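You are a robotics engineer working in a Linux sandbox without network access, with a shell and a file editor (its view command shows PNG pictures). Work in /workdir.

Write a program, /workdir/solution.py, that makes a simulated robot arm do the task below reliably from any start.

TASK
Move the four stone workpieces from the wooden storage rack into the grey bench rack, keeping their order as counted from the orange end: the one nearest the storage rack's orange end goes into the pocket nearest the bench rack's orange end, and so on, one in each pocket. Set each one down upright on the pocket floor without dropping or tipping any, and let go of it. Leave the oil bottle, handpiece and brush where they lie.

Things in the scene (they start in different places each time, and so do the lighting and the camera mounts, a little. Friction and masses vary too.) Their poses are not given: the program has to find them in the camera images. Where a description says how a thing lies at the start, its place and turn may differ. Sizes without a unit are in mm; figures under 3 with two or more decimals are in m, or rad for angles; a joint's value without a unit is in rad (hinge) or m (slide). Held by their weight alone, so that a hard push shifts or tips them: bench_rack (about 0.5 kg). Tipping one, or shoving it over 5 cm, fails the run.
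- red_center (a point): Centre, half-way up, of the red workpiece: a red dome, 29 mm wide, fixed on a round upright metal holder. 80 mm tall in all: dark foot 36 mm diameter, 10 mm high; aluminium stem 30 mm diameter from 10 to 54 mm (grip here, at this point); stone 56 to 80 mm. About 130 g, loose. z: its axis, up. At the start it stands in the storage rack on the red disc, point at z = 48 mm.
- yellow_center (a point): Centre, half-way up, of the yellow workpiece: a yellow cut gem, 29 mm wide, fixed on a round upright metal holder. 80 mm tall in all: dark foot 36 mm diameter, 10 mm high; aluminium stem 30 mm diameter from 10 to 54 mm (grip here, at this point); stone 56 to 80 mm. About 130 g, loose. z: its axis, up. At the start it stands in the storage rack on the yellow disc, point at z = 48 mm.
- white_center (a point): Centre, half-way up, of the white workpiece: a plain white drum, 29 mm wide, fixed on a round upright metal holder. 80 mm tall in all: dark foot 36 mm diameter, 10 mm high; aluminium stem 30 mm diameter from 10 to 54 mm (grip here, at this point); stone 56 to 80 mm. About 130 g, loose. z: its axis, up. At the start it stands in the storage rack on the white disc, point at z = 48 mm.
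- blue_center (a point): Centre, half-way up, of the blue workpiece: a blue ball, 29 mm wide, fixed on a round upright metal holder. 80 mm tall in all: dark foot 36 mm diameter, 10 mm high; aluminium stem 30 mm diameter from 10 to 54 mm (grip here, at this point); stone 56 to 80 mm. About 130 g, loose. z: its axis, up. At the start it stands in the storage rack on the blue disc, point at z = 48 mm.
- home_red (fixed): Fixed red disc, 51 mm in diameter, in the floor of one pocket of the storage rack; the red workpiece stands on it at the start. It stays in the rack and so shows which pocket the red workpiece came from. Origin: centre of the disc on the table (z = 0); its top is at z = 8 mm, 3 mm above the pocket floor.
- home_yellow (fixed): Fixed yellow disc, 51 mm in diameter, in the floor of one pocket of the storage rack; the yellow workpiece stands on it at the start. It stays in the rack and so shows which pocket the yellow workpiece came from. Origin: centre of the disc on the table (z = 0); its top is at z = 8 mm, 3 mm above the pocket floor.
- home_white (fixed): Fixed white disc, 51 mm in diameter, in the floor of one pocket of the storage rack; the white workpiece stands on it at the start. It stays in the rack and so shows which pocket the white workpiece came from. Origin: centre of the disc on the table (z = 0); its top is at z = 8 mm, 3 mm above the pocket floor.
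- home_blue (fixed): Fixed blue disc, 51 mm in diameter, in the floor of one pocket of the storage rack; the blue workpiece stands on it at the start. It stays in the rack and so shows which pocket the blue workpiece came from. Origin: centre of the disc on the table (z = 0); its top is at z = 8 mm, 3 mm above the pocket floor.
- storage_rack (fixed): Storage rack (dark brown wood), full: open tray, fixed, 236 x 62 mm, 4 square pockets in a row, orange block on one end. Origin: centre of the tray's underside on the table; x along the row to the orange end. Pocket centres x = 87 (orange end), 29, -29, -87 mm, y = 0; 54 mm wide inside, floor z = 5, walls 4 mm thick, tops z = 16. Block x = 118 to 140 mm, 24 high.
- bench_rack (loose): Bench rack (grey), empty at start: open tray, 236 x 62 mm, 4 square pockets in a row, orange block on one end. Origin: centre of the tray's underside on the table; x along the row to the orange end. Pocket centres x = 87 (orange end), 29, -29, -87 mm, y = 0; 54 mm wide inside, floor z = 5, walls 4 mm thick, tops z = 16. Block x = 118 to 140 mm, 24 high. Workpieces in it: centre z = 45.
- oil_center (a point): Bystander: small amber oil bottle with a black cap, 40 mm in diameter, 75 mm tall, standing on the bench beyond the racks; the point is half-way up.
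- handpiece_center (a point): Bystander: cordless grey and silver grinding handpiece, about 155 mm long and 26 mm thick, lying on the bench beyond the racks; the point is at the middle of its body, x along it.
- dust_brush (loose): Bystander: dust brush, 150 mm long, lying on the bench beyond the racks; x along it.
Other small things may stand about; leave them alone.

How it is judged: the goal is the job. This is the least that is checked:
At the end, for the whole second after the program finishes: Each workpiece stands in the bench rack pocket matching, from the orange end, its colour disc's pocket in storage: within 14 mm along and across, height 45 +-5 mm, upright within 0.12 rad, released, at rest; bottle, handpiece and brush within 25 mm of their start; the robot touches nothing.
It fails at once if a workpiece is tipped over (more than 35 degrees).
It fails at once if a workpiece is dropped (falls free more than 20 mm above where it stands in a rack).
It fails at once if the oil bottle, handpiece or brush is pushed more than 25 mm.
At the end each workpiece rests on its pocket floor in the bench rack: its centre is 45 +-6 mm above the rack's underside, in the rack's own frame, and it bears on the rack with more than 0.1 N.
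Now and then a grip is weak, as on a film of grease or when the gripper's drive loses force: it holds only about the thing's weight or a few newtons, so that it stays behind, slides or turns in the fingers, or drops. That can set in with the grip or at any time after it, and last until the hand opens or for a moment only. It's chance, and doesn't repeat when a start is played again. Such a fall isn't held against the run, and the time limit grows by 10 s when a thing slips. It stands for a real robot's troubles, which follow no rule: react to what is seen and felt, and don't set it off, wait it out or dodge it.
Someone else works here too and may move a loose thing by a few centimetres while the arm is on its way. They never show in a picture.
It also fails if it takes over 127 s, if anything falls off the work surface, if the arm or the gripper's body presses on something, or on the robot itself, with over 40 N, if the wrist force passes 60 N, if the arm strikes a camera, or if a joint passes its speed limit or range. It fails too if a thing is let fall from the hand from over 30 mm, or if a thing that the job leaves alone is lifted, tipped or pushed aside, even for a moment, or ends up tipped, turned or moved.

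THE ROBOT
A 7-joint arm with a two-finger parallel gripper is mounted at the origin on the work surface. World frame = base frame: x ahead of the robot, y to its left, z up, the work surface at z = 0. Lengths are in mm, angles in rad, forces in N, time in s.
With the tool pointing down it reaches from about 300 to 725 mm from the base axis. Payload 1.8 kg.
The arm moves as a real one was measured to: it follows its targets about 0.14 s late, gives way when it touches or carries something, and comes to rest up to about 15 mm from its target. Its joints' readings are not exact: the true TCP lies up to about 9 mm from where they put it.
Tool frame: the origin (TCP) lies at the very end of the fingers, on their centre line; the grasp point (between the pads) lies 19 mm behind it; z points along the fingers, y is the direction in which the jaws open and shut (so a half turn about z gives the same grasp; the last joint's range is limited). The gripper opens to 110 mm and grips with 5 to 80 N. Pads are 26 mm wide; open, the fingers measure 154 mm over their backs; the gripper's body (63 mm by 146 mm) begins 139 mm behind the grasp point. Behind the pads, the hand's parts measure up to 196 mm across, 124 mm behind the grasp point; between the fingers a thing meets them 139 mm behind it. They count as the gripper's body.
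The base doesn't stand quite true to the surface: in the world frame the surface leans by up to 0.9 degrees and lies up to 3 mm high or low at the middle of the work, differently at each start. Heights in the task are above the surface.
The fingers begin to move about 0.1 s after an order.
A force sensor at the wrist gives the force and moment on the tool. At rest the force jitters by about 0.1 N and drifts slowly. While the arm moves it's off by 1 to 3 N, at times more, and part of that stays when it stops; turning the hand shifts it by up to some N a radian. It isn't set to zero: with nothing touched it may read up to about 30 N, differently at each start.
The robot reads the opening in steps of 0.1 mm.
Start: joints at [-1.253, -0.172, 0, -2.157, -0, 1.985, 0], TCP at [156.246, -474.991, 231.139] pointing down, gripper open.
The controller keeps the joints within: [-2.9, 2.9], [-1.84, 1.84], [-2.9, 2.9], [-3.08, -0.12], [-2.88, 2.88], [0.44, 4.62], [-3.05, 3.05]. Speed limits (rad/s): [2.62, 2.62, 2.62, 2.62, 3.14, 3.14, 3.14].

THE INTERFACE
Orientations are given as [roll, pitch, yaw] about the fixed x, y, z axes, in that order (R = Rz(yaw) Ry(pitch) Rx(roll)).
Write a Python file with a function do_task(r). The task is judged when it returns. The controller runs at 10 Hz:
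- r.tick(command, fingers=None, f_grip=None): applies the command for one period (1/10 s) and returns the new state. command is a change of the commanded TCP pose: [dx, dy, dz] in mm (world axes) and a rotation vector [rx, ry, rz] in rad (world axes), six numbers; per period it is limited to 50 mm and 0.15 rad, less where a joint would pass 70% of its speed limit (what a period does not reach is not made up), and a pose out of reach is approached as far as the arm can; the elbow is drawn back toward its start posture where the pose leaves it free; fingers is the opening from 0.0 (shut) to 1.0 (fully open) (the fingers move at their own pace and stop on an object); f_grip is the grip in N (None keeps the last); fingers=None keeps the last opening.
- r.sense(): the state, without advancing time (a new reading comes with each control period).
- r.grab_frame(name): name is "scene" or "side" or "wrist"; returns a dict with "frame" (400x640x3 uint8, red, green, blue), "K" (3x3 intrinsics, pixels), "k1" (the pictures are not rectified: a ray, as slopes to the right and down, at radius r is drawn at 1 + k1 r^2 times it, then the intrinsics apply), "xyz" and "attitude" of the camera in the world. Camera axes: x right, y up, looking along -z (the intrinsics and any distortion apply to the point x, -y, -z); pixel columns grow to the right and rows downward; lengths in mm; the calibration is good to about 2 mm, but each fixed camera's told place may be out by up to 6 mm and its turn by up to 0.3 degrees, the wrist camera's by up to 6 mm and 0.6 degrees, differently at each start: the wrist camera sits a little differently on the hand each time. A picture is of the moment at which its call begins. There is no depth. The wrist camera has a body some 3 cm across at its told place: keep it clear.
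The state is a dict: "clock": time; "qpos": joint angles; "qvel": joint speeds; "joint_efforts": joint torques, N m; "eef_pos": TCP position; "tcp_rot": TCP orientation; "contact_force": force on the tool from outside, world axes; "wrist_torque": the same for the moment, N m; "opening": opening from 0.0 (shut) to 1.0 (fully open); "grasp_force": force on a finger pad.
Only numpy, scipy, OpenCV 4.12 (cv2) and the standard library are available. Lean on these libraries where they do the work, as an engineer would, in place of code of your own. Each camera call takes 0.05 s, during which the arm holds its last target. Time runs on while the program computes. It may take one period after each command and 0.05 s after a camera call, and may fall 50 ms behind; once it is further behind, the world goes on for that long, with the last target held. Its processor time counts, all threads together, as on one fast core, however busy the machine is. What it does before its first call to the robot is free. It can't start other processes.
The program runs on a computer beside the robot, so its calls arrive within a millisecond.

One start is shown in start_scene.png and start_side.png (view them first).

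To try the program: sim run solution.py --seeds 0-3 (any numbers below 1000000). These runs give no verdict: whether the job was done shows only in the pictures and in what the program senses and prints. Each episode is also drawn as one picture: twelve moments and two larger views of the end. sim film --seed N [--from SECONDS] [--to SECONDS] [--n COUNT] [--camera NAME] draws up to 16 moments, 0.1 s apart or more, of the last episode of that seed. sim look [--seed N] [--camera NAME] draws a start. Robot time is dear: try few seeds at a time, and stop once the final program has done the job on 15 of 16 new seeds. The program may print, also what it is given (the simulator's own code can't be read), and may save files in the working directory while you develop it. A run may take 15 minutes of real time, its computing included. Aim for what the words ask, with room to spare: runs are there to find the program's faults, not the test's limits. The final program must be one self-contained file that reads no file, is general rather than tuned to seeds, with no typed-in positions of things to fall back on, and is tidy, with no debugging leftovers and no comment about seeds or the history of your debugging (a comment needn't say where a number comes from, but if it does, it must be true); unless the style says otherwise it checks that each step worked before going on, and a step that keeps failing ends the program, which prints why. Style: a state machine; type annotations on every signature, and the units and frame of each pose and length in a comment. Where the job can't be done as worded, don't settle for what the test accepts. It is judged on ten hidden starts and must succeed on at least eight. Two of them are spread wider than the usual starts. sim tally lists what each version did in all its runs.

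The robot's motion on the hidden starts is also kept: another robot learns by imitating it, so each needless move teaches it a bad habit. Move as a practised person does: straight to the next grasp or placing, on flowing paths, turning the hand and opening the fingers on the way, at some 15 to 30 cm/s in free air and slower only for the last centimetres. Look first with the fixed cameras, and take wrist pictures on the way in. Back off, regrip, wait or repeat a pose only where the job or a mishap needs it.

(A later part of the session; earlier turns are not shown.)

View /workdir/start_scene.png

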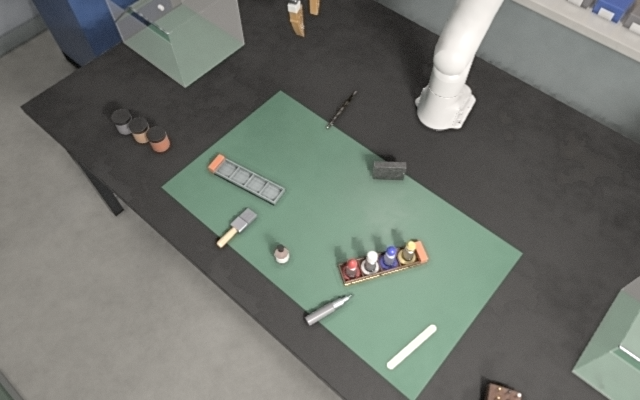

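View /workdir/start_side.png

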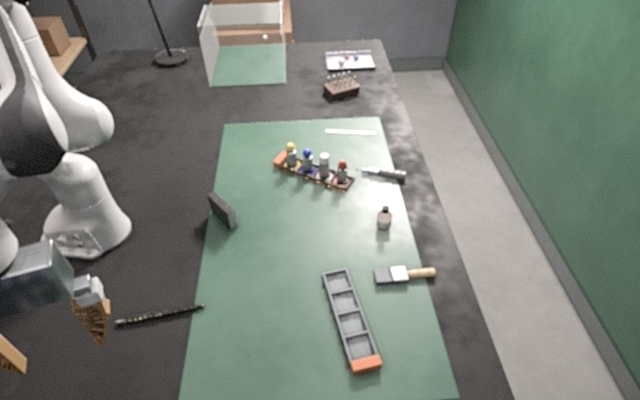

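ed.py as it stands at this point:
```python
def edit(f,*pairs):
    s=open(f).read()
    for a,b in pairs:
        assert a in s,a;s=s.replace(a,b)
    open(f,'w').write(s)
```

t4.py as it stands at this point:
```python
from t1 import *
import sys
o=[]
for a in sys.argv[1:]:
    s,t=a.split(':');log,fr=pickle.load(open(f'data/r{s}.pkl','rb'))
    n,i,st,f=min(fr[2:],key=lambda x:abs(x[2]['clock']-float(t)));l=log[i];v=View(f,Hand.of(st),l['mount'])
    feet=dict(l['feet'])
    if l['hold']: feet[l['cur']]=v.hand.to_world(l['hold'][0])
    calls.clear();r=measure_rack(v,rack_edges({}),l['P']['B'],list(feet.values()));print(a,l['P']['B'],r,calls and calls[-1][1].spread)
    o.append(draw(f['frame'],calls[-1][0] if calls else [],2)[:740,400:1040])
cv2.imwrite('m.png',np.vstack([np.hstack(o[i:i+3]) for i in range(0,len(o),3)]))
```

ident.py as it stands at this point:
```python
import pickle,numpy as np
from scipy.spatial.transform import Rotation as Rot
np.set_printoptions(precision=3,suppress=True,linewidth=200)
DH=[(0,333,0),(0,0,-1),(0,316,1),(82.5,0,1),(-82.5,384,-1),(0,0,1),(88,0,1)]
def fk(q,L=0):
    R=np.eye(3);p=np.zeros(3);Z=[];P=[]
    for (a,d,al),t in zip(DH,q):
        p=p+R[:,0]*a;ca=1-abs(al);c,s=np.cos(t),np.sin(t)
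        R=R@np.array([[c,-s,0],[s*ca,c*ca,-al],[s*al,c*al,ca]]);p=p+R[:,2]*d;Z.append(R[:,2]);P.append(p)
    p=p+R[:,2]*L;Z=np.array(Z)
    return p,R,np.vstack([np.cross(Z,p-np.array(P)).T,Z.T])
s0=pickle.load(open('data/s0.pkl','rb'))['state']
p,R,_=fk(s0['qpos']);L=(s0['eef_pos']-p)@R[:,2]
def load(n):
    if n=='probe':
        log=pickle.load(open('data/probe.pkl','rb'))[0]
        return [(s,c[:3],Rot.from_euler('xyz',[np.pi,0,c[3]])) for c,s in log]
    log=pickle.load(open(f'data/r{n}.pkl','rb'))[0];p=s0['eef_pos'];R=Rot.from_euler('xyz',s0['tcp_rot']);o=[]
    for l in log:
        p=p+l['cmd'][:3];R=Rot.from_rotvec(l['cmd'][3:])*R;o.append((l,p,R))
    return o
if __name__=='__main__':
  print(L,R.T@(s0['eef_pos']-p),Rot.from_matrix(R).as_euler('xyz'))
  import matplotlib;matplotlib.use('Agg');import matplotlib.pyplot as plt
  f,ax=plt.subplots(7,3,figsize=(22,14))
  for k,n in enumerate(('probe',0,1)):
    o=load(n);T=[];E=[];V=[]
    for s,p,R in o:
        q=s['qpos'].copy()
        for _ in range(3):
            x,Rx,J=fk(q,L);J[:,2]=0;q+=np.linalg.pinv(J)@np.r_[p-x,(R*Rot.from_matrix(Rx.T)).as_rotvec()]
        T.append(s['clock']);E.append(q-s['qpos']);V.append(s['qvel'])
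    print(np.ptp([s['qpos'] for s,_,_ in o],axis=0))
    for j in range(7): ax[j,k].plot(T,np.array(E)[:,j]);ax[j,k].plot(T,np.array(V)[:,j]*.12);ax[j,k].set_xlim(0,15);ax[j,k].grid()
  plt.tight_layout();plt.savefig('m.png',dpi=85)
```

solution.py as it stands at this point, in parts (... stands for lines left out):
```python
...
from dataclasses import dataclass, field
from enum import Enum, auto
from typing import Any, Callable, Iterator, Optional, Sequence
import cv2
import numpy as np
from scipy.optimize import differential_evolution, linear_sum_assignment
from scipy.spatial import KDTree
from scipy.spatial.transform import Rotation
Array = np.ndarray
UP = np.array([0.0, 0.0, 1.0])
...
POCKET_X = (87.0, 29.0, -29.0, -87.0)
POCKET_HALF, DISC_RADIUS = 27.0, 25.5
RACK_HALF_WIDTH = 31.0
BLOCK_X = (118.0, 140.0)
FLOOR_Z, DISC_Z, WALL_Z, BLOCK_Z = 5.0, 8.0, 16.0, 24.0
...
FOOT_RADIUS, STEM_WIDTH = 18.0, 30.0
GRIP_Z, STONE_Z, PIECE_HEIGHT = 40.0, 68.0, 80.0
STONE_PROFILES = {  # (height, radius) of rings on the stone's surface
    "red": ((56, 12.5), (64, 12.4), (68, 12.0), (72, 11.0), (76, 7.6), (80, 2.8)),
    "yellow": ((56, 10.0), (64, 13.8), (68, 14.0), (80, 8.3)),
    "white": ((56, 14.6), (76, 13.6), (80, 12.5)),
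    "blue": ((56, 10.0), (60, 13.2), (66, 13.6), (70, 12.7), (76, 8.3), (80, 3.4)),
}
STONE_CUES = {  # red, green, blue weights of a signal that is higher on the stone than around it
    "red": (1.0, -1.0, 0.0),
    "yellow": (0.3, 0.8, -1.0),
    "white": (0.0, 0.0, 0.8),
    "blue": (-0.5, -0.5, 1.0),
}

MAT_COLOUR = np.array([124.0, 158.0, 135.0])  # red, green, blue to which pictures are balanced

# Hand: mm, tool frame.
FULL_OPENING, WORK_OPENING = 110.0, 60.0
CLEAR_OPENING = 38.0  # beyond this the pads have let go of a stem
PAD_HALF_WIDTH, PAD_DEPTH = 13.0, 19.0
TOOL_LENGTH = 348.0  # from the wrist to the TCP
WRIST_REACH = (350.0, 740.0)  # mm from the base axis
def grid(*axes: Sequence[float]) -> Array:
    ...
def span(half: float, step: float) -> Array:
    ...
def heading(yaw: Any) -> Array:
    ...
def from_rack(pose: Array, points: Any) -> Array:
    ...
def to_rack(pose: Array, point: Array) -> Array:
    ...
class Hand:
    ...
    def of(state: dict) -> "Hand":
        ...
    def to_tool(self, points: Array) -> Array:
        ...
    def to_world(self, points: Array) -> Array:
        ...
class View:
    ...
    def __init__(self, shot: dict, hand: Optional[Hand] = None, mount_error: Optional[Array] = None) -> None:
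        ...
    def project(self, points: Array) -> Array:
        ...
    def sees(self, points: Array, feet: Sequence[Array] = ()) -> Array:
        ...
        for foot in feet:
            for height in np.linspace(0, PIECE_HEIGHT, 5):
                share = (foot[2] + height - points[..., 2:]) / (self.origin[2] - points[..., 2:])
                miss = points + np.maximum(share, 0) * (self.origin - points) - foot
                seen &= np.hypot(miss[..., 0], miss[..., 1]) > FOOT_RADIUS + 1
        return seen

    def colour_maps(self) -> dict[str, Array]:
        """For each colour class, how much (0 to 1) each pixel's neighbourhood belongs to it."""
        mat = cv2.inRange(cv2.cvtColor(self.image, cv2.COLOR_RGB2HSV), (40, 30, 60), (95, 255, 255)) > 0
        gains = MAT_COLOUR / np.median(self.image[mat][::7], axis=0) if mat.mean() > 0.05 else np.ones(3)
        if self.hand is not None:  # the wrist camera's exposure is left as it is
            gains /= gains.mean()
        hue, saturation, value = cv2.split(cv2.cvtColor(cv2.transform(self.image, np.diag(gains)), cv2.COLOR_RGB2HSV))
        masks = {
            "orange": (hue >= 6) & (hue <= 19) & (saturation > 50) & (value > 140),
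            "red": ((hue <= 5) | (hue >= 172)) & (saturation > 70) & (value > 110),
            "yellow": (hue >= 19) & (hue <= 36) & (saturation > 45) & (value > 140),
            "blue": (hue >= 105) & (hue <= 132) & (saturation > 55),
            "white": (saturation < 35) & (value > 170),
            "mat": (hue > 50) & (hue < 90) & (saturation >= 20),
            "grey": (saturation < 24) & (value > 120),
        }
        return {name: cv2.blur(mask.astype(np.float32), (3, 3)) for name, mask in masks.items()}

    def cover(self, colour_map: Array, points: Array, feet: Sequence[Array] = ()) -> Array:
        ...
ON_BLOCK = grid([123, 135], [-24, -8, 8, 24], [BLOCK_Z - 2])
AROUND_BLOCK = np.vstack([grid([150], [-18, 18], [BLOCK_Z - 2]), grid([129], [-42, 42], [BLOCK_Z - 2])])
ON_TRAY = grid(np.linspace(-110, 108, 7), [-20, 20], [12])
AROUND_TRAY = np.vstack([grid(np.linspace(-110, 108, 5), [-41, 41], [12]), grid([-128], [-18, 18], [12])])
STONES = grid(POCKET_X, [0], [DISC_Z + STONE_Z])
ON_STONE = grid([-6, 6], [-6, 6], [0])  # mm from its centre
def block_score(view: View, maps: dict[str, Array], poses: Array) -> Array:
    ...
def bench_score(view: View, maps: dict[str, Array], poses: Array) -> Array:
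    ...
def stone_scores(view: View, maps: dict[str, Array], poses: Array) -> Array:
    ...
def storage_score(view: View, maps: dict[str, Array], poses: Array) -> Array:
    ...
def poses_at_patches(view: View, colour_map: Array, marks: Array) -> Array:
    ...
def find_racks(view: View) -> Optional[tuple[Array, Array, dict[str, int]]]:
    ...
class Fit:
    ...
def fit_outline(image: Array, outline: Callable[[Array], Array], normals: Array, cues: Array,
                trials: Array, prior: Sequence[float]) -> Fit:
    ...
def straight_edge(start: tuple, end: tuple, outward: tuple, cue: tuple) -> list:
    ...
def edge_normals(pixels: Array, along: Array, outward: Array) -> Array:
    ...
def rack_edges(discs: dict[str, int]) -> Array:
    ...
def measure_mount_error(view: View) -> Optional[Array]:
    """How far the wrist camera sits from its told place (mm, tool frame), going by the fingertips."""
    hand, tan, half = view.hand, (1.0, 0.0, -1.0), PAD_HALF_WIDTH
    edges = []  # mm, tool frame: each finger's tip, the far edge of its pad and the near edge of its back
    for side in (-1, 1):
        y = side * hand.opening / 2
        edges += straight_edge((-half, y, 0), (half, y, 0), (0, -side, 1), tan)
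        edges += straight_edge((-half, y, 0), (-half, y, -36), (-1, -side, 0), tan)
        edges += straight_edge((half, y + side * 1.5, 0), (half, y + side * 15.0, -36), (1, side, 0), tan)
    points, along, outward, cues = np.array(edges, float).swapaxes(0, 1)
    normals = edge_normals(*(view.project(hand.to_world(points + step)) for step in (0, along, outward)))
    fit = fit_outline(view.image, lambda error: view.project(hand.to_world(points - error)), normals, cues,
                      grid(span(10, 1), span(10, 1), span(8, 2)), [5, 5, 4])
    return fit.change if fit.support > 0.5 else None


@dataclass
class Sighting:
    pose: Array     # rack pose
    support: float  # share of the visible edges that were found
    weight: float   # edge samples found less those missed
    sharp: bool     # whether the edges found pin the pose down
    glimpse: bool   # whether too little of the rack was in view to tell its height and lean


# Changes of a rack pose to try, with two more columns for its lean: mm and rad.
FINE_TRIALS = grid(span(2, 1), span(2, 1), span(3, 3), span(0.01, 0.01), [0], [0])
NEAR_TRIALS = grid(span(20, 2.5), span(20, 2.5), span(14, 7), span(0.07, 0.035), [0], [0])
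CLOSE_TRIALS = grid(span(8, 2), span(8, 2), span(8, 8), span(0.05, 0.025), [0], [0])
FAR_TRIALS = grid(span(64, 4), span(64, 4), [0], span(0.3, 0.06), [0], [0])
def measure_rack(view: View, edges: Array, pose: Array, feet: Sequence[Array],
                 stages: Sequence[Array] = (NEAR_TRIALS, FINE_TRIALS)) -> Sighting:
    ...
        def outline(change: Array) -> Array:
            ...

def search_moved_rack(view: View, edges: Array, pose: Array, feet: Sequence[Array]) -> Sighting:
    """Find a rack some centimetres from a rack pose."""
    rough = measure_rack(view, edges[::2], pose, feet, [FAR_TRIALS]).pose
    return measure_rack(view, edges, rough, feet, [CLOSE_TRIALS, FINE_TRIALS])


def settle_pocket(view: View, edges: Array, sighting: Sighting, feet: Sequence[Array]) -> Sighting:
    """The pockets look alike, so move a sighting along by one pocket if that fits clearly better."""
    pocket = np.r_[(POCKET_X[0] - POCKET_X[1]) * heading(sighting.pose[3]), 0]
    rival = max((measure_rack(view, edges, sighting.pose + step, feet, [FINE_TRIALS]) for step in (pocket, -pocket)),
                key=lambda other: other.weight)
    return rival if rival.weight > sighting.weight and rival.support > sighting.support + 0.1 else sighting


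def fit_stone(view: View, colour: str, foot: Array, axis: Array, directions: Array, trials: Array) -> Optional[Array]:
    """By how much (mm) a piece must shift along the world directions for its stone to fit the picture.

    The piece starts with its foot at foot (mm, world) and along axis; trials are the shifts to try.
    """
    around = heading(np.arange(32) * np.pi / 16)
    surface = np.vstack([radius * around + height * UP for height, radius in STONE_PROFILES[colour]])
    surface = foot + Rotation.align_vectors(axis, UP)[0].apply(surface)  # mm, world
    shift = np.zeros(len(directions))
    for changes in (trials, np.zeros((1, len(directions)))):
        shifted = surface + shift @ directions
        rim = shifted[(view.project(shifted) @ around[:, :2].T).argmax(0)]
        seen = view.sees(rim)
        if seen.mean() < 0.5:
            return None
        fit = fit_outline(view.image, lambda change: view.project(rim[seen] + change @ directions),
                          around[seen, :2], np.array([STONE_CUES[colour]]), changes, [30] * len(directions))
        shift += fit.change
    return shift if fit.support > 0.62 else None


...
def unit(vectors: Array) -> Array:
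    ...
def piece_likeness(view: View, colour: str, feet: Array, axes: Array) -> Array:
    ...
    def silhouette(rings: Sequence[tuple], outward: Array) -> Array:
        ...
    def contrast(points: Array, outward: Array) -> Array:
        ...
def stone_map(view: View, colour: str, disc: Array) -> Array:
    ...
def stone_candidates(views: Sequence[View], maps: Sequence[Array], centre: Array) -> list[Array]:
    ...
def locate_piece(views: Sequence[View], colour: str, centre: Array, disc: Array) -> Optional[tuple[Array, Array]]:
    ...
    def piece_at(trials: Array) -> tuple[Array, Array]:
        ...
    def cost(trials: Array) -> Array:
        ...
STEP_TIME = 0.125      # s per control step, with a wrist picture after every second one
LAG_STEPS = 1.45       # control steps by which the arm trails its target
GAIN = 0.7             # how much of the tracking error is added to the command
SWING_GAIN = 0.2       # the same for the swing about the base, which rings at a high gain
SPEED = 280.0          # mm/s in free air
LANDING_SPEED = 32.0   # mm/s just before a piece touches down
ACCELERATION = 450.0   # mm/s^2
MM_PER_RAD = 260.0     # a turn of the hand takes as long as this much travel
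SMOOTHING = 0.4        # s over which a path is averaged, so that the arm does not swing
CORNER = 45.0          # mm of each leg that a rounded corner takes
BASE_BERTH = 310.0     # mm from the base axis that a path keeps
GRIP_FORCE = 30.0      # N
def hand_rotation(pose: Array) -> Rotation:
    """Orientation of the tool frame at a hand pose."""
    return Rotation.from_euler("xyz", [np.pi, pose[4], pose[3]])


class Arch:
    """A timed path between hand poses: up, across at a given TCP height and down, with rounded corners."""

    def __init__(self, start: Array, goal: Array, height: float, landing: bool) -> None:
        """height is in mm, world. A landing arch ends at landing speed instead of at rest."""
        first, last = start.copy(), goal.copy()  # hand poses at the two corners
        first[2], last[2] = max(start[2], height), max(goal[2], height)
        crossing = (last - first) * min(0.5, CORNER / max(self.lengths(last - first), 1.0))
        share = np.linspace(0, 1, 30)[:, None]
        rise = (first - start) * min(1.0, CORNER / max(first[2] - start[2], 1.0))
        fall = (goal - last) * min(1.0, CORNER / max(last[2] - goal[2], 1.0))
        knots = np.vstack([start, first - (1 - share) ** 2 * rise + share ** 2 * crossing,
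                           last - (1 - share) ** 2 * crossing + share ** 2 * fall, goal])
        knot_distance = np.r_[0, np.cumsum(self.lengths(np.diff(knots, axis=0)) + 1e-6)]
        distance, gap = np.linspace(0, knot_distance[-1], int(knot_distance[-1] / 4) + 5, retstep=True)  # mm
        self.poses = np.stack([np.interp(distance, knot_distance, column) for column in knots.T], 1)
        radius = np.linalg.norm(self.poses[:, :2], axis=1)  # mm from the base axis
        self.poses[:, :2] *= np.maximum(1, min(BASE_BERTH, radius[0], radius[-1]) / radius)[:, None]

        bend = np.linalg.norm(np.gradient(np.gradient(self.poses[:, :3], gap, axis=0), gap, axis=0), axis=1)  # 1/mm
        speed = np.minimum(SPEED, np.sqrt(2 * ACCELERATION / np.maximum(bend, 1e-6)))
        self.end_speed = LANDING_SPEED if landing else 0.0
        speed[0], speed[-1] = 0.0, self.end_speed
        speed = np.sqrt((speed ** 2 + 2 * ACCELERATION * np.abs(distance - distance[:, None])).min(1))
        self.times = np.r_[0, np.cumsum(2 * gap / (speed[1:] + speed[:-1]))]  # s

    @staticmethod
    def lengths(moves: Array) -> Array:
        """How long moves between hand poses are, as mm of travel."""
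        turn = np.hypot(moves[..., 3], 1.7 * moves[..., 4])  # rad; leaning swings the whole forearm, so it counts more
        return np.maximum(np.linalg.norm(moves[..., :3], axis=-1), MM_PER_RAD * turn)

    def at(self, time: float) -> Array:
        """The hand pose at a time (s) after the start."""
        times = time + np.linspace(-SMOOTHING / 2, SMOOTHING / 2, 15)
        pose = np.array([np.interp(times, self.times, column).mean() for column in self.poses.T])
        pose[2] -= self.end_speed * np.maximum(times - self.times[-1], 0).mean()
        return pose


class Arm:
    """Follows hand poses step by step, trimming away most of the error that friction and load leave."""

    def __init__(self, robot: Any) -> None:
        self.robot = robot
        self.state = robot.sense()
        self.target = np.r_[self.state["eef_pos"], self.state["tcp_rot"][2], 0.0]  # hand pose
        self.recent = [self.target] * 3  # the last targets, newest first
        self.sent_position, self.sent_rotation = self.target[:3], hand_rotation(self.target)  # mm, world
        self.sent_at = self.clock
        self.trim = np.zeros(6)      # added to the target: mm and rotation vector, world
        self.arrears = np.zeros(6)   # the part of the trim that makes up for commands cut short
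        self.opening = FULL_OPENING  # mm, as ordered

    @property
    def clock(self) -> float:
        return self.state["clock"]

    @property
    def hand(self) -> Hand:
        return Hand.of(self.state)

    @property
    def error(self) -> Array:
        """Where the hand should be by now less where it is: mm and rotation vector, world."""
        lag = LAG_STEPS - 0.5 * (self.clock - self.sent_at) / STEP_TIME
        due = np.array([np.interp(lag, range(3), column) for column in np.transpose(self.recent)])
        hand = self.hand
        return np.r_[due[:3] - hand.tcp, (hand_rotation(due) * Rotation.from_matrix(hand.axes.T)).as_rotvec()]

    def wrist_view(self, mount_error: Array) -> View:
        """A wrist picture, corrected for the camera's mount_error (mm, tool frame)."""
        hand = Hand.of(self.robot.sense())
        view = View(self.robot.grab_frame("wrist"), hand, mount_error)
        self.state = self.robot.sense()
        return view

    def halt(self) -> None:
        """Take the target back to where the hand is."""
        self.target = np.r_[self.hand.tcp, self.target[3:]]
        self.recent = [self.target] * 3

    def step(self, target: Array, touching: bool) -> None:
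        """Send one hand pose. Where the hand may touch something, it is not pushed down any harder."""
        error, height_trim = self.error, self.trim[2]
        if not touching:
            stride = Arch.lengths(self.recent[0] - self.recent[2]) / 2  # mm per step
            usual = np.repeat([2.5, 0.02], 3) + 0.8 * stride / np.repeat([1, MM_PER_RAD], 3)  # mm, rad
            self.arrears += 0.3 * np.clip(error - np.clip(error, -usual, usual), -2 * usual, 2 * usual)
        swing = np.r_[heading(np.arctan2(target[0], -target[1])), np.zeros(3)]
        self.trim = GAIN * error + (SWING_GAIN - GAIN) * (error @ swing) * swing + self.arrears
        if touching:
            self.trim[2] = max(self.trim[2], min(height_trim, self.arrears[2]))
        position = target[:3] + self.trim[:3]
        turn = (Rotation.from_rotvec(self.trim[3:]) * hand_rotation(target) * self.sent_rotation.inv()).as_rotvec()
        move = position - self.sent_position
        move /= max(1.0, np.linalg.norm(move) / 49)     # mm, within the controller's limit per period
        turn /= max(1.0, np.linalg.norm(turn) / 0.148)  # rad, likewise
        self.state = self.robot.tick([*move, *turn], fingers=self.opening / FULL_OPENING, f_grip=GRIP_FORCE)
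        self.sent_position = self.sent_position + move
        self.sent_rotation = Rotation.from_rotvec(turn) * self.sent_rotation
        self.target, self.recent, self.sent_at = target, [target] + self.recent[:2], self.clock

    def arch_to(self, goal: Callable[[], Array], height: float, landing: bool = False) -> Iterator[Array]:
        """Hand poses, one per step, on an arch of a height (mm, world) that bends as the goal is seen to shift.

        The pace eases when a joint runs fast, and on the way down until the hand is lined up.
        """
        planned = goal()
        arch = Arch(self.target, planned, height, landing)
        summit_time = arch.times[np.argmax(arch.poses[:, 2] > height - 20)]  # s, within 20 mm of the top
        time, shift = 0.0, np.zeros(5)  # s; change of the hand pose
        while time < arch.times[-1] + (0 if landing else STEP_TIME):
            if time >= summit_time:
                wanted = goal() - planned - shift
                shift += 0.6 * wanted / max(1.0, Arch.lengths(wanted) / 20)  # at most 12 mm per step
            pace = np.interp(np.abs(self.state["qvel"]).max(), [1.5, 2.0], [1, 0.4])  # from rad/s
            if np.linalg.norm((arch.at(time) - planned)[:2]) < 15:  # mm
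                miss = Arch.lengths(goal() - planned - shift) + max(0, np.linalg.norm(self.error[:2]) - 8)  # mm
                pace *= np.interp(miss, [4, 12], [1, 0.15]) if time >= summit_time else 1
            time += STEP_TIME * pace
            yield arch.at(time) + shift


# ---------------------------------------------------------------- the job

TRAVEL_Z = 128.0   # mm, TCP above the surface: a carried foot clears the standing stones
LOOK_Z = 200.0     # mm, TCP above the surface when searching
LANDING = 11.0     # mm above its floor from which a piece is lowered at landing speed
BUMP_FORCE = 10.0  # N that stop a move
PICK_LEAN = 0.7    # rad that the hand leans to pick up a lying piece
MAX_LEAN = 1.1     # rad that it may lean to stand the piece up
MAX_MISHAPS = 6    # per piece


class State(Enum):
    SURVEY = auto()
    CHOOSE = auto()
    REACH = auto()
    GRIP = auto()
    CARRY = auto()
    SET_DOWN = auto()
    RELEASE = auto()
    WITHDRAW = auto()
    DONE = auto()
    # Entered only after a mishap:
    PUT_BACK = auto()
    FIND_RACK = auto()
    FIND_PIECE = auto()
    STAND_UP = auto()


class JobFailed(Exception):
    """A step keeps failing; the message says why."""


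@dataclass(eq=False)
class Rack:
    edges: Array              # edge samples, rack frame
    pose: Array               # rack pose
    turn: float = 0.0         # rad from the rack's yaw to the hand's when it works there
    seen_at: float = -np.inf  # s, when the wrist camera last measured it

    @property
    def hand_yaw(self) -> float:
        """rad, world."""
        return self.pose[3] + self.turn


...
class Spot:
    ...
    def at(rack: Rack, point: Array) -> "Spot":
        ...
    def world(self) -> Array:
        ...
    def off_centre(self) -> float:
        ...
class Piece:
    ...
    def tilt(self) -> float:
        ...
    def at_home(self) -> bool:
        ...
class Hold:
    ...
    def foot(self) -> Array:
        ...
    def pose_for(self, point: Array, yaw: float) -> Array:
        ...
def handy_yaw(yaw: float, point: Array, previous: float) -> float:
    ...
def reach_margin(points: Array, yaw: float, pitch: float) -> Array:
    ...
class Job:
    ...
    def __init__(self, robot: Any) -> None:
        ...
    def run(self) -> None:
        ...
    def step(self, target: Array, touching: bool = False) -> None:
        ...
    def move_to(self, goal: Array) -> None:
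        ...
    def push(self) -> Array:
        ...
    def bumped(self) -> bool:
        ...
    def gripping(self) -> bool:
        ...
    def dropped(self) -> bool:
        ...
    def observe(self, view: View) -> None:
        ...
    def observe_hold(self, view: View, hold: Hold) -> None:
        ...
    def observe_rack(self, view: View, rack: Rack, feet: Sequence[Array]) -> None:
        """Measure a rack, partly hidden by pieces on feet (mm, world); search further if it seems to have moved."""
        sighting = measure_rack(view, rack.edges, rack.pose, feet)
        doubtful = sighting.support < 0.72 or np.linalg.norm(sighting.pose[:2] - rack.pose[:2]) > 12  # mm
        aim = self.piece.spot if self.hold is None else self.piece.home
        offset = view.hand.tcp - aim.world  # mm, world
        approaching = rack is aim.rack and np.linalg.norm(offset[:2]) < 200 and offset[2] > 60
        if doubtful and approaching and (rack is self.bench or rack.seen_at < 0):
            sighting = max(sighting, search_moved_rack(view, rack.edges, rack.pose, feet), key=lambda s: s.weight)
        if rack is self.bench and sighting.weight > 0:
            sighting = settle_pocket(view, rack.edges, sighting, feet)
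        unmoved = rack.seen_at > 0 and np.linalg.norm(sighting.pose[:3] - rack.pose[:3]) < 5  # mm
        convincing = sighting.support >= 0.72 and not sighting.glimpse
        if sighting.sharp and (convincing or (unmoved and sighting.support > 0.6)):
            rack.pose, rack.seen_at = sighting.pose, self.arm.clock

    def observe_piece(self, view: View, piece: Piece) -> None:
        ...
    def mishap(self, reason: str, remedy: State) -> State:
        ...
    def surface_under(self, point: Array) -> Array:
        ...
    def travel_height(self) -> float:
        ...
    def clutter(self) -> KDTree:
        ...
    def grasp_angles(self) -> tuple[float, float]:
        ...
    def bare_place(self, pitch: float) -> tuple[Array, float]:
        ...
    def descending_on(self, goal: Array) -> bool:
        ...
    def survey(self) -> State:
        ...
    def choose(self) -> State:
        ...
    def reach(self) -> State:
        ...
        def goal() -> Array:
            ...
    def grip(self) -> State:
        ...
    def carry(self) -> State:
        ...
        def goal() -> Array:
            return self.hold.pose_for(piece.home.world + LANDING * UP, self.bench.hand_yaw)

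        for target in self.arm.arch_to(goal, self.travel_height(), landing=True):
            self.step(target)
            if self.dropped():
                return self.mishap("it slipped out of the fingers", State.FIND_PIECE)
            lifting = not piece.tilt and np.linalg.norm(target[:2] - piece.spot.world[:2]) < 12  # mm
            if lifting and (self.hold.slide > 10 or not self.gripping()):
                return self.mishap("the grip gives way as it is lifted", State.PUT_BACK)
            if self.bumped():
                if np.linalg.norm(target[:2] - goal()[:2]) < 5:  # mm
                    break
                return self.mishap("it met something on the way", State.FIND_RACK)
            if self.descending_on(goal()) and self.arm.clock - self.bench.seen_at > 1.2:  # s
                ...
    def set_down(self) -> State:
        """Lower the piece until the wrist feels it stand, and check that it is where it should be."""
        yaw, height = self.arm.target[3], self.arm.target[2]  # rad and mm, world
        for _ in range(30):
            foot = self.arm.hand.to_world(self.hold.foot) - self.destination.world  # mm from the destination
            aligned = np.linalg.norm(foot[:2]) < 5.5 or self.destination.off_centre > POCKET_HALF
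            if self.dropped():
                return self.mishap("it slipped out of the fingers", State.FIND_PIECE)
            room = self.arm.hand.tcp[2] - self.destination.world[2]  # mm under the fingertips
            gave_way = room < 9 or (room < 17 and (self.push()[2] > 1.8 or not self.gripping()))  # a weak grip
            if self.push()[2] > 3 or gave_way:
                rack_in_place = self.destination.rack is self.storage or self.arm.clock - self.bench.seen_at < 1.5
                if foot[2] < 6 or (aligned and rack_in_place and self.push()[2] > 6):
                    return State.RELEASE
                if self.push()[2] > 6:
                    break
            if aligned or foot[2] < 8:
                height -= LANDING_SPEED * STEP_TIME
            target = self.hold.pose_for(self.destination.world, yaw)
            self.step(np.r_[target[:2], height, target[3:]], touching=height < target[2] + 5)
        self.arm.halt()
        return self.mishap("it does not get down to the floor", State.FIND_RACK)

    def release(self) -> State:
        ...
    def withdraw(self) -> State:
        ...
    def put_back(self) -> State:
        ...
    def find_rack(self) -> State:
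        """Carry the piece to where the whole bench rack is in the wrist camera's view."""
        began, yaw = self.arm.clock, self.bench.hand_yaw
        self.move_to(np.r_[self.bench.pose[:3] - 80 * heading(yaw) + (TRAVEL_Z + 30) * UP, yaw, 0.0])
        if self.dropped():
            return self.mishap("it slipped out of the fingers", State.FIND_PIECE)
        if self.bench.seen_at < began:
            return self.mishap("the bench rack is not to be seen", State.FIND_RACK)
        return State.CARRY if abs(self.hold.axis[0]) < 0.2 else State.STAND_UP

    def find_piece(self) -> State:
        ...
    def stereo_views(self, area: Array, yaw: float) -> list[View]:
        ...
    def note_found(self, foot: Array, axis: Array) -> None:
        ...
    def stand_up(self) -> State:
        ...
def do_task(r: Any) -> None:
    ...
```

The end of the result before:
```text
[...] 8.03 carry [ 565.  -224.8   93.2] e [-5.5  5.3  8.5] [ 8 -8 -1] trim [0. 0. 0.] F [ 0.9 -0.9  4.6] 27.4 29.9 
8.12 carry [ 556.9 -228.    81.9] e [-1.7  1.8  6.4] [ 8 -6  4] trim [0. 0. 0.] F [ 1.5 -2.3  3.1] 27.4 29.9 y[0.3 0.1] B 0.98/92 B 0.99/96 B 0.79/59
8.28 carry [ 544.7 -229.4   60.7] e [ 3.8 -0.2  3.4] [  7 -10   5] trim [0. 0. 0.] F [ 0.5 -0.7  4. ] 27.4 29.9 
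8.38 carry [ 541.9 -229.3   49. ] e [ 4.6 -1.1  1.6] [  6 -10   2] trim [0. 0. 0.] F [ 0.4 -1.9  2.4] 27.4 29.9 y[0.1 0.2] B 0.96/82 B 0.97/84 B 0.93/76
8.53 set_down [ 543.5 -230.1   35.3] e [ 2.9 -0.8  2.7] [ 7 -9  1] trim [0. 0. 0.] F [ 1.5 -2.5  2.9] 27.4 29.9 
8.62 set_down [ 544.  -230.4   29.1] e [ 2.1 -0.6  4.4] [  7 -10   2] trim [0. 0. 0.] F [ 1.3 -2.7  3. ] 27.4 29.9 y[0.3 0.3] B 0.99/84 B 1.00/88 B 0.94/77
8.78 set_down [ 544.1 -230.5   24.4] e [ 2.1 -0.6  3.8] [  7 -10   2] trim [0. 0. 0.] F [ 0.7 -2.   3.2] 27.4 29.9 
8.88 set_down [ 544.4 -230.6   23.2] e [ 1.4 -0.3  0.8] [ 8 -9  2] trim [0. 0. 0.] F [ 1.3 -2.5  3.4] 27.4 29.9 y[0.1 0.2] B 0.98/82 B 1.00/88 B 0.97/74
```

```bash
cd /workdir && cat > t10.py <<'E'
from solution import *
import pickle,sys,time,collections
np.set_printoptions(precision=2,suppress=True,linewidth=200)
R=collections.defaultdict(list);T=[]
for s in map(int,sys.argv[1:]):
  log,fr=pickle.load(open(f'data/r{s}.pkl','rb'))
  for n,i,st,f in fr[2:]:
    l=log[i]
    if 'mount' not in l or l.get('hold') or 'feet' not in l or l['tag'] not in('reach','withdraw'): continue
    v=View(f,Hand.of(st),l['mount'])
    t=time.process_time();m=v.colour_maps();T.append(time.process_time()-t)
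    for c,ft in l['feet'].items():
        if np.linalg.norm((ft-v.hand.tcp)[:2])<130 and v.hand.opening>38:
            sh=fit_stone(v,c,ft,UP,np.eye(3)[:2],grid(span(10,1),span(10,1)))
            if sh is not None:
                R[c].append([v.cover(m[k],ft+[*sh,STONE_Z]+ON_STONE) for k in STONE_PROFILES])
print(np.percentile(T,[50,100]))
for j,c in enumerate(STONE_PROFILES):
    a=np.array(R[c]);print(c,len(a),np.percentile(a[:,j],[0,2,10,50]),a.max(0),(a[:,j]<.45).mean())
E
OPENBLAS_NUM_THREADS=1 python3 t10.py 1004 4 7 17 1 2 3 5 6
```

```text
[0.01 0.01]
red 108 [0.   0.36 0.55 0.88] [1.  0.3 0.3 0.3] 0.027777777777777776
yellow 97 [0.   0.34 0.67 0.97] [0.2 1.  0.2 0.2] 0.030927835051546393
white 142 [0.  0.  0.7 1. ] [0.2 0.2 1.  0.2] 0.06338028169014084
blue 127 [0.7  0.75 0.92 1.  ] [0.2  0.2  0.25 1.  ] 0.0
```

```bash
cd /workdir && python3 - <<'E'
s=open('t10.py').read()
s=s.replace("R[c].append(","""px=np.int32(v.project(ft+[*sh,STONE_Z]+ON_STONE))
                if v.cover(m[c],ft+[*sh,STONE_Z]+ON_STONE)<.45:
                    im=v.image.copy()
                    for p in px: cv2.circle(im,tuple(map(int,p)),3,(0,0,0),-1)
                    cv2.putText(im,f'{s} {c} {st["clock"]:.1f}',(5,30),0,1,(255,0,255),2);I.append(cv2.resize(im,(400,250)))
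                R[c].append(""").replace("T=[]","T=[];I=[]")
s+="\nI+=[I[0]*0]*(-len(I)%4);cv2.imwrite('o.png',np.vstack([np.hstack(I[i:i+4]) for i in range(0,len(I),4)])[...,::-1])\n"
open('t10.py','w').write(s)
E
OPENBLAS_NUM_THREADS=1 python3 t10.py 1004 4 7 17 1 2 3 5 6
```

View /workdir/o.png

```text
[0.01 0.01]
red 108 [0.   0.36 0.55 0.88] [1.  0.3 0.3 0.3] 0.027777777777777776
yellow 97 [0.   0.34 0.67 0.97] [0.2 1.  0.2 0.2] 0.030927835051546393
white 142 [0.  0.  0.7 1. ] [0.2 0.2 1.  0.2] 0.06338028169014084
blue 127 [0.7  0.75 0.92 1.  ] [0.2  0.2  0.25 1.  ] 0.0
```

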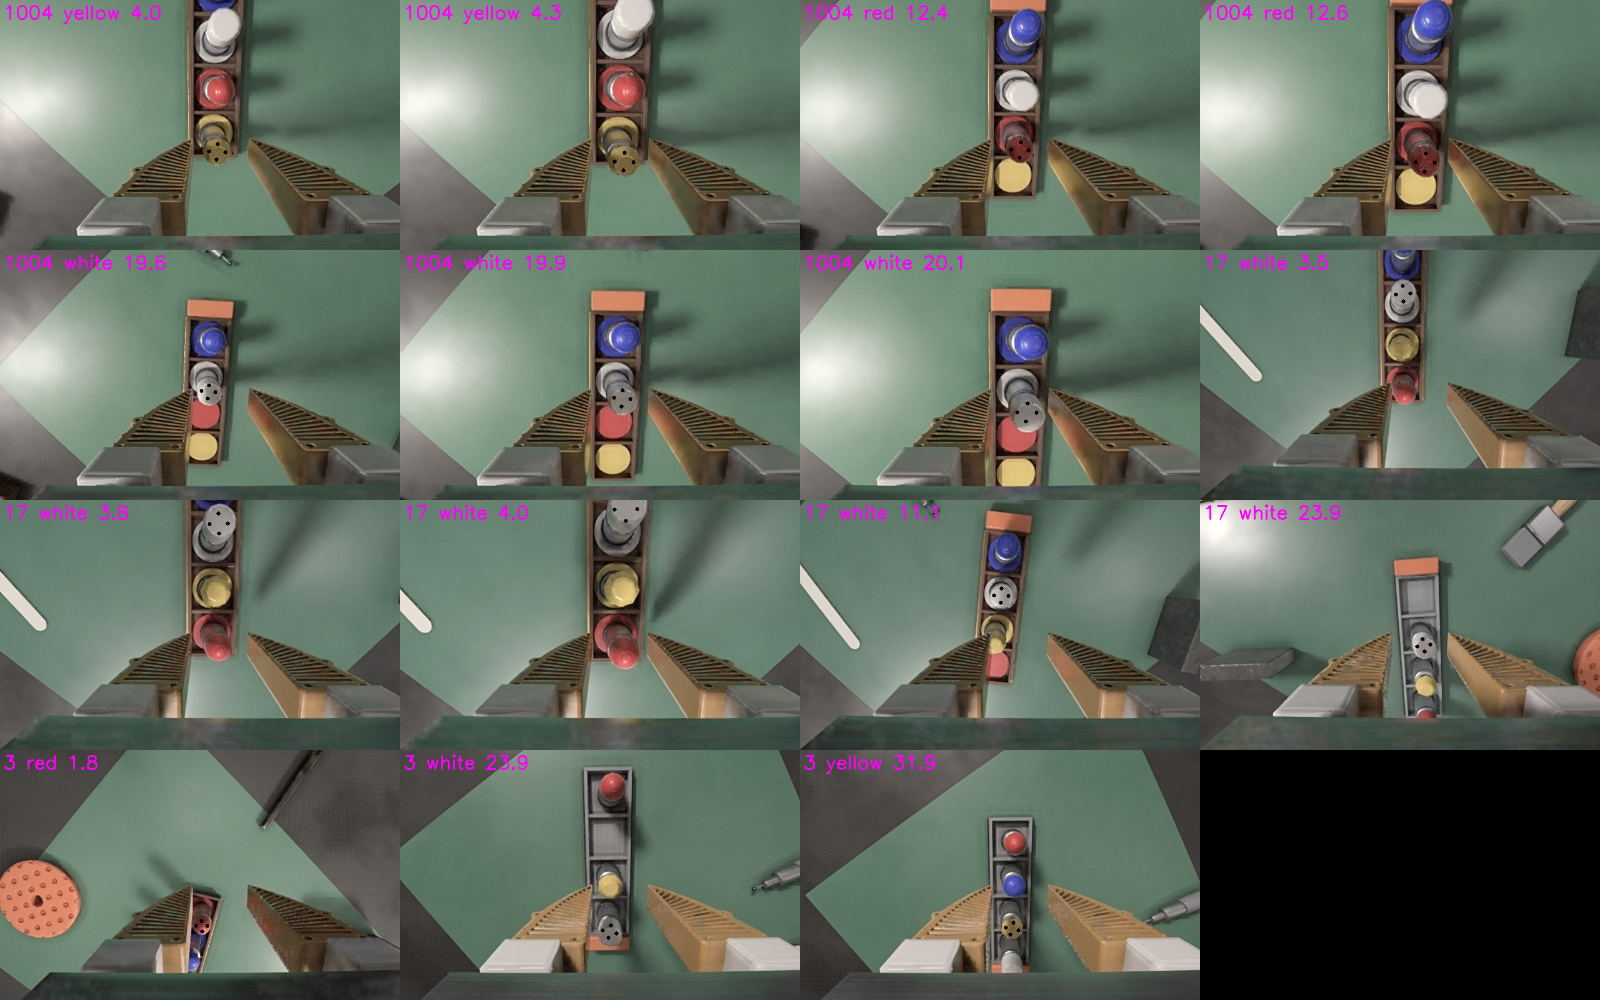

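```bash
cd /workdir && cat > t10.py <<'E'
from solution import *
import pickle,sys,time,collections
np.set_printoptions(precision=2,suppress=True,linewidth=200)
R=collections.defaultdict(list);W=collections.Counter()
for s in map(int,sys.argv[1:]):
  log,fr=pickle.load(open(f'data/r{s}.pkl','rb'))
  for n,i,st,f in fr[2:]:
    l=log[i]
    if 'mount' not in l or l.get('hold') or 'feet' not in l or l['tag'] not in('reach','withdraw'): continue
    v=View(f,Hand.of(st),l['mount'])
    for c,ft in l['feet'].items():
        if np.linalg.norm((ft-v.hand.tcp)[:2])<130 and v.hand.opening>38:
            sh=fit_stone(v,c,ft,UP,np.eye(3)[:2],grid(span(10,1),span(10,1)))
            if sh is not None:
                p=cv2.getRectSubPix(v.image,(13,13),tuple(v.project(ft+[*sh,STONE_Z]))).mean((0,1));R[c].append(p/p.sum())
                for k in STONE_PROFILES:
                    if k!=c and fit_stone(v,k,ft,UP,np.eye(3)[:2],grid(span(10,1),span(10,1))) is not None: W[c,'taken for',k]+=1
for j,c in enumerate(STONE_PROFILES):
    a=np.array(R[c]);print(c,len(a),a.min(0),a.mean(0),a.max(0))
print(W)
E
OPENBLAS_NUM_THREADS=1 python3 t10.py 1004 4 7 17 1 2 3 5 6
```

```text
red 108 [0.49 0.23 0.23] [0.51 0.25 0.24] [0.54 0.27 0.25]
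yellow 97 [0.39 0.35 0.22] [0.41 0.36 0.23] [0.42 0.36 0.25]
white 142 [0.34 0.33 0.3 ] [0.35 0.33 0.32] [0.36 0.33 0.33]
blue 127 [0.24 0.24 0.46] [0.25 0.26 0.49] [0.27 0.26 0.52]
Counter({('blue', 'taken for', 'white'): 101, ('yellow', 'taken for', 'white'): 64, ('red', 'taken for', 'white'): 34, ('red', 'taken for', 'yellow'): 23, ('blue', 'taken for', 'yellow'): 6, ('white', 'taken for', 'yellow'): 5, ('yellow', 'taken for', 'red'): 2, ('yellow', 'taken for', 'blue'): 2})
```

```bash
cd /workdir && python3 - <<'E'
from ed import edit
edit('p1.py',
('''
MAT_COLOUR = np.array([124.0, 158.0, 135.0])''','''TINTS = {  # shares of red, green and blue, which hold in light and in shadow
    "red": (0.51, 0.25, 0.24),
    "yellow": (0.41, 0.36, 0.23),
    "white": (0.35, 0.33, 0.32),
    "blue": (0.25, 0.26, 0.49),
    "mat": (0.29, 0.39, 0.32),
}

MAT_COLOUR = np.array([124.0, 158.0, 135.0])'''),
('''    def colour_maps(self)''','''    def tint_at(self, point: Array) -> str:
        """The tint nearest to what the picture shows at a world point."""
        colour = cv2.getRectSubPix(self.image, (13, 13), tuple(self.project(point))).mean((0, 1)) + 1
        return min(TINTS, key=lambda name: np.linalg.norm(colour / colour.sum() - TINTS[name]))

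    def colour_maps(self)'''),
('''def settle_pocket(view: View, edges: Array, sighting: Sighting, feet: Sequence[Array]) -> Sighting:
    """The pockets look alike, so move a sighting along by one pocket if that fits clearly better."""
    pocket = np.r_[(POCKET_X[0] - POCKET_X[1]) * heading(sighting.pose[3]), 0]
    rival = max((measure_rack(view, edges, sighting.pose + step, feet, [FINE_TRIALS]) for step in (pocket, -pocket)),
                key=lambda other: other.weight)
    return rival if rival.weight > sighting.weight and rival.support > sighting.support + 0.1 else sighting
''','''def count_pockets(view: View, edges: Array, sighting: Sighting, feet: Sequence[Array]) -> Optional[Sighting]:
    """The pockets look alike: of a sighting and its two copies one pocket along, the clearly best one, if any."""
    pocket = np.r_[(POCKET_X[0] - POCKET_X[1]) * heading(sighting.pose[3]), 0]
    copies = [measure_rack(view, edges, sighting.pose + step, feet, [FINE_TRIALS]) for step in (pocket, -pocket)]
    _, second, best = sorted([sighting, *copies], key=lambda option: option.merit)
    return best if best.merit > second.merit + 20 else None
'''),
('''    glimpse: bool   # whether too little of the rack was in view to tell its height and lean
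''','''    glimpse: bool   # whether too little of the rack was in view to tell its height and lean

    @property
    def merit(self) -> float:
        return self.weight + 100 * self.support
'''),
('''    return shift if fit.support > 0.62 else None''','''    found = fit.support > 0.62 and view.tint_at(foot + STONE_Z * axis + shift @ directions) == colour
    return shift if found else None'''))
edit('p3.py',
('''    seen_at: float = -np.inf  # s, when the wrist camera last measured it

''','''    seen_at: float = -np.inf  # s, when the wrist camera last measured it
    counted: bool = True      # whether it is certain which pocket is which

    def known_since(self, time: float) -> bool:
        """Whether it has been measured, beyond doubt, after a time (s)."""
        return self.counted and self.seen_at > time

'''),
('''        if rack is self.bench and sighting.weight > 0:
            sighting = settle_pocket(view, rack.edges, sighting, feet)
''','''        counted = None
        if sighting.weight > 0:  # the storage rack's pockets are told apart by their discs
            counted = count_pockets(view, rack.edges, sighting, feet) if rack is self.bench else sighting
        sighting = counted or sighting
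'''),
('''            rack.pose, rack.seen_at = sighting.pose, self.arm.clock
''','''            if abs(to_rack(rack.pose, sighting.pose[:3])[0]) > 12:  # mm along the row
                rack.counted = False
                for piece in self.pieces:
                    if piece.spot.rack is rack:
                        piece.seen_at = -np.inf
            rack.pose, rack.seen_at, rack.counted = sighting.pose, self.arm.clock, rack.counted or counted is not None
'''),
("self.arm.clock - self.bench.seen_at > 1.2:  # s","not self.bench.known_since(self.arm.clock - 1.2):  # s"),
('''self.arm.clock - self.bench.seen_at < 1.5
                if foot[2] < 6 or (aligned and rack_in_place and self.push()[2] > 6):''','''self.bench.known_since(self.arm.clock - 1.5)
                slid_unseen = aligned and rack_in_place and foot[2] < GRIP_Z and self.push()[2] > 6
                if foot[2] < 6 or slid_unseen:'''),
("if self.bench.seen_at < began:","if not self.bench.known_since(began):"))
E
cat p1.py p2.py p3.py > solution.py; awk 'length>120' solution.py
cat > t11.py <<'E'
from solution import *
import pickle,time,collections,sys
rng=np.random.default_rng(0)
d=pickle.load(open('data/s0.pkl','rb'))
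class R: sense=lambda s:d['state']
res=collections.Counter();T=[]
for s in map(int,sys.argv[1:]):
    log,fr=pickle.load(open(f'data/r{s}.pkl','rb'))
    flips=n_=0
    for n,i,st,f in fr[2:]:
        l=log[i]
        if 'mount' not in l or st['clock']<7.7: continue
        v=View(f,Hand.of(st),l['mount']);feet=dict(l['feet']);e=rack_edges({})
        if l['hold']: feet[l['cur']]=v.hand.to_world(l['hold'][0])
        feet=list(feet.values());a=measure_rack(v,e,l['P']['B'],feet)
        if a.weight>0:
            b=count_pockets(v,e,a,feet);n_+=1
            if b is not None and b is not a: print('flip',s,st['clock'],a,b)
    for c in STONE_PROFILES:
      for N in (4,6):
        F=[(log[i],st,f) for n,i,st,f in fr[2:] if log[i].get('tag')=='carry' and log[i]['cur']==c][-N:]
        l=F[-1][0];true=l['P']['B'];home=np.array([POCKET_X[l['order'][c]],0,5])
        for k in range(6):
            j=Job(R());dist=rng.uniform(22,42);j.bench=Rack(rack_edges({}),true+np.r_[dist*heading(true[3]+np.pi*k+rng.uniform(-.6,.6)),rng.uniform(-.1,.1)],0,1.)
            j.pieces=[Piece(cc,Spot(j.bench,to_rack(true,ft)),Spot(j.bench,home)) for cc,ft in l['feet'].items() if cc==c or abs(to_rack(true,ft)[1])<12 and abs(to_rack(true,ft)[0])<100]
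            j.piece=[p for p in j.pieces if p.colour==c][0];j.hold=Hold(*l['hold'][:2],0)
            for l_,st,f in F:
                j.arm.state=st;t=time.process_time();j.observe(View(f,Hand.of(st),l['mount']));T.append(time.process_time()-t)
            e=np.hypot(*(j.piece.home.world-from_rack(true,home))[:2]);r='backoff' if not j.bench.known_since(1) else 'ok' if e<4 else 'WRONG'
            res[N,len(j.pieces)==1,r]+=1
            if r=='WRONG':print(s,c,N,home[0],round(dist),r,round(e))
print(sorted(res.items()),np.percentile(T,[50,90,100]))
E
OPENBLAS_NUM_THREADS=1 python3 t11.py 1004 4 7 17 1 2 3 5 6
```

```text
2 white 4 -87.0 24 WRONG 4
2 white 4 -87.0 29 WRONG 4
2 white 4 -87.0 31 WRONG 4
2 white 4 -87.0 34 WRONG 4
2 white 4 -87.0 29 WRONG 4
2 white 6 -87.0 26 WRONG 4
2 white 6 -87.0 22 WRONG 4
2 white 6 -87.0 30 WRONG 4
2 white 6 -87.0 40 WRONG 4
2 white 6 -87.0 27 WRONG 4
2 white 6 -87.0 26 WRONG 4
[((4, False, 'WRONG'), 5), ((4, False, 'backoff'), 27), ((4, False, 'ok'), 130), ((4, True, 'backoff'), 19), ((4, True, 'ok'), 35), ((6, False, 'WRONG'), 6), ((6, False, 'backoff'), 19), ((6, False, 'ok'), 137), ((6, True, 'backoff'), 1), ((6, True, 'ok'), 53)] [0.01382861 0.02781825 0.07774371]
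```

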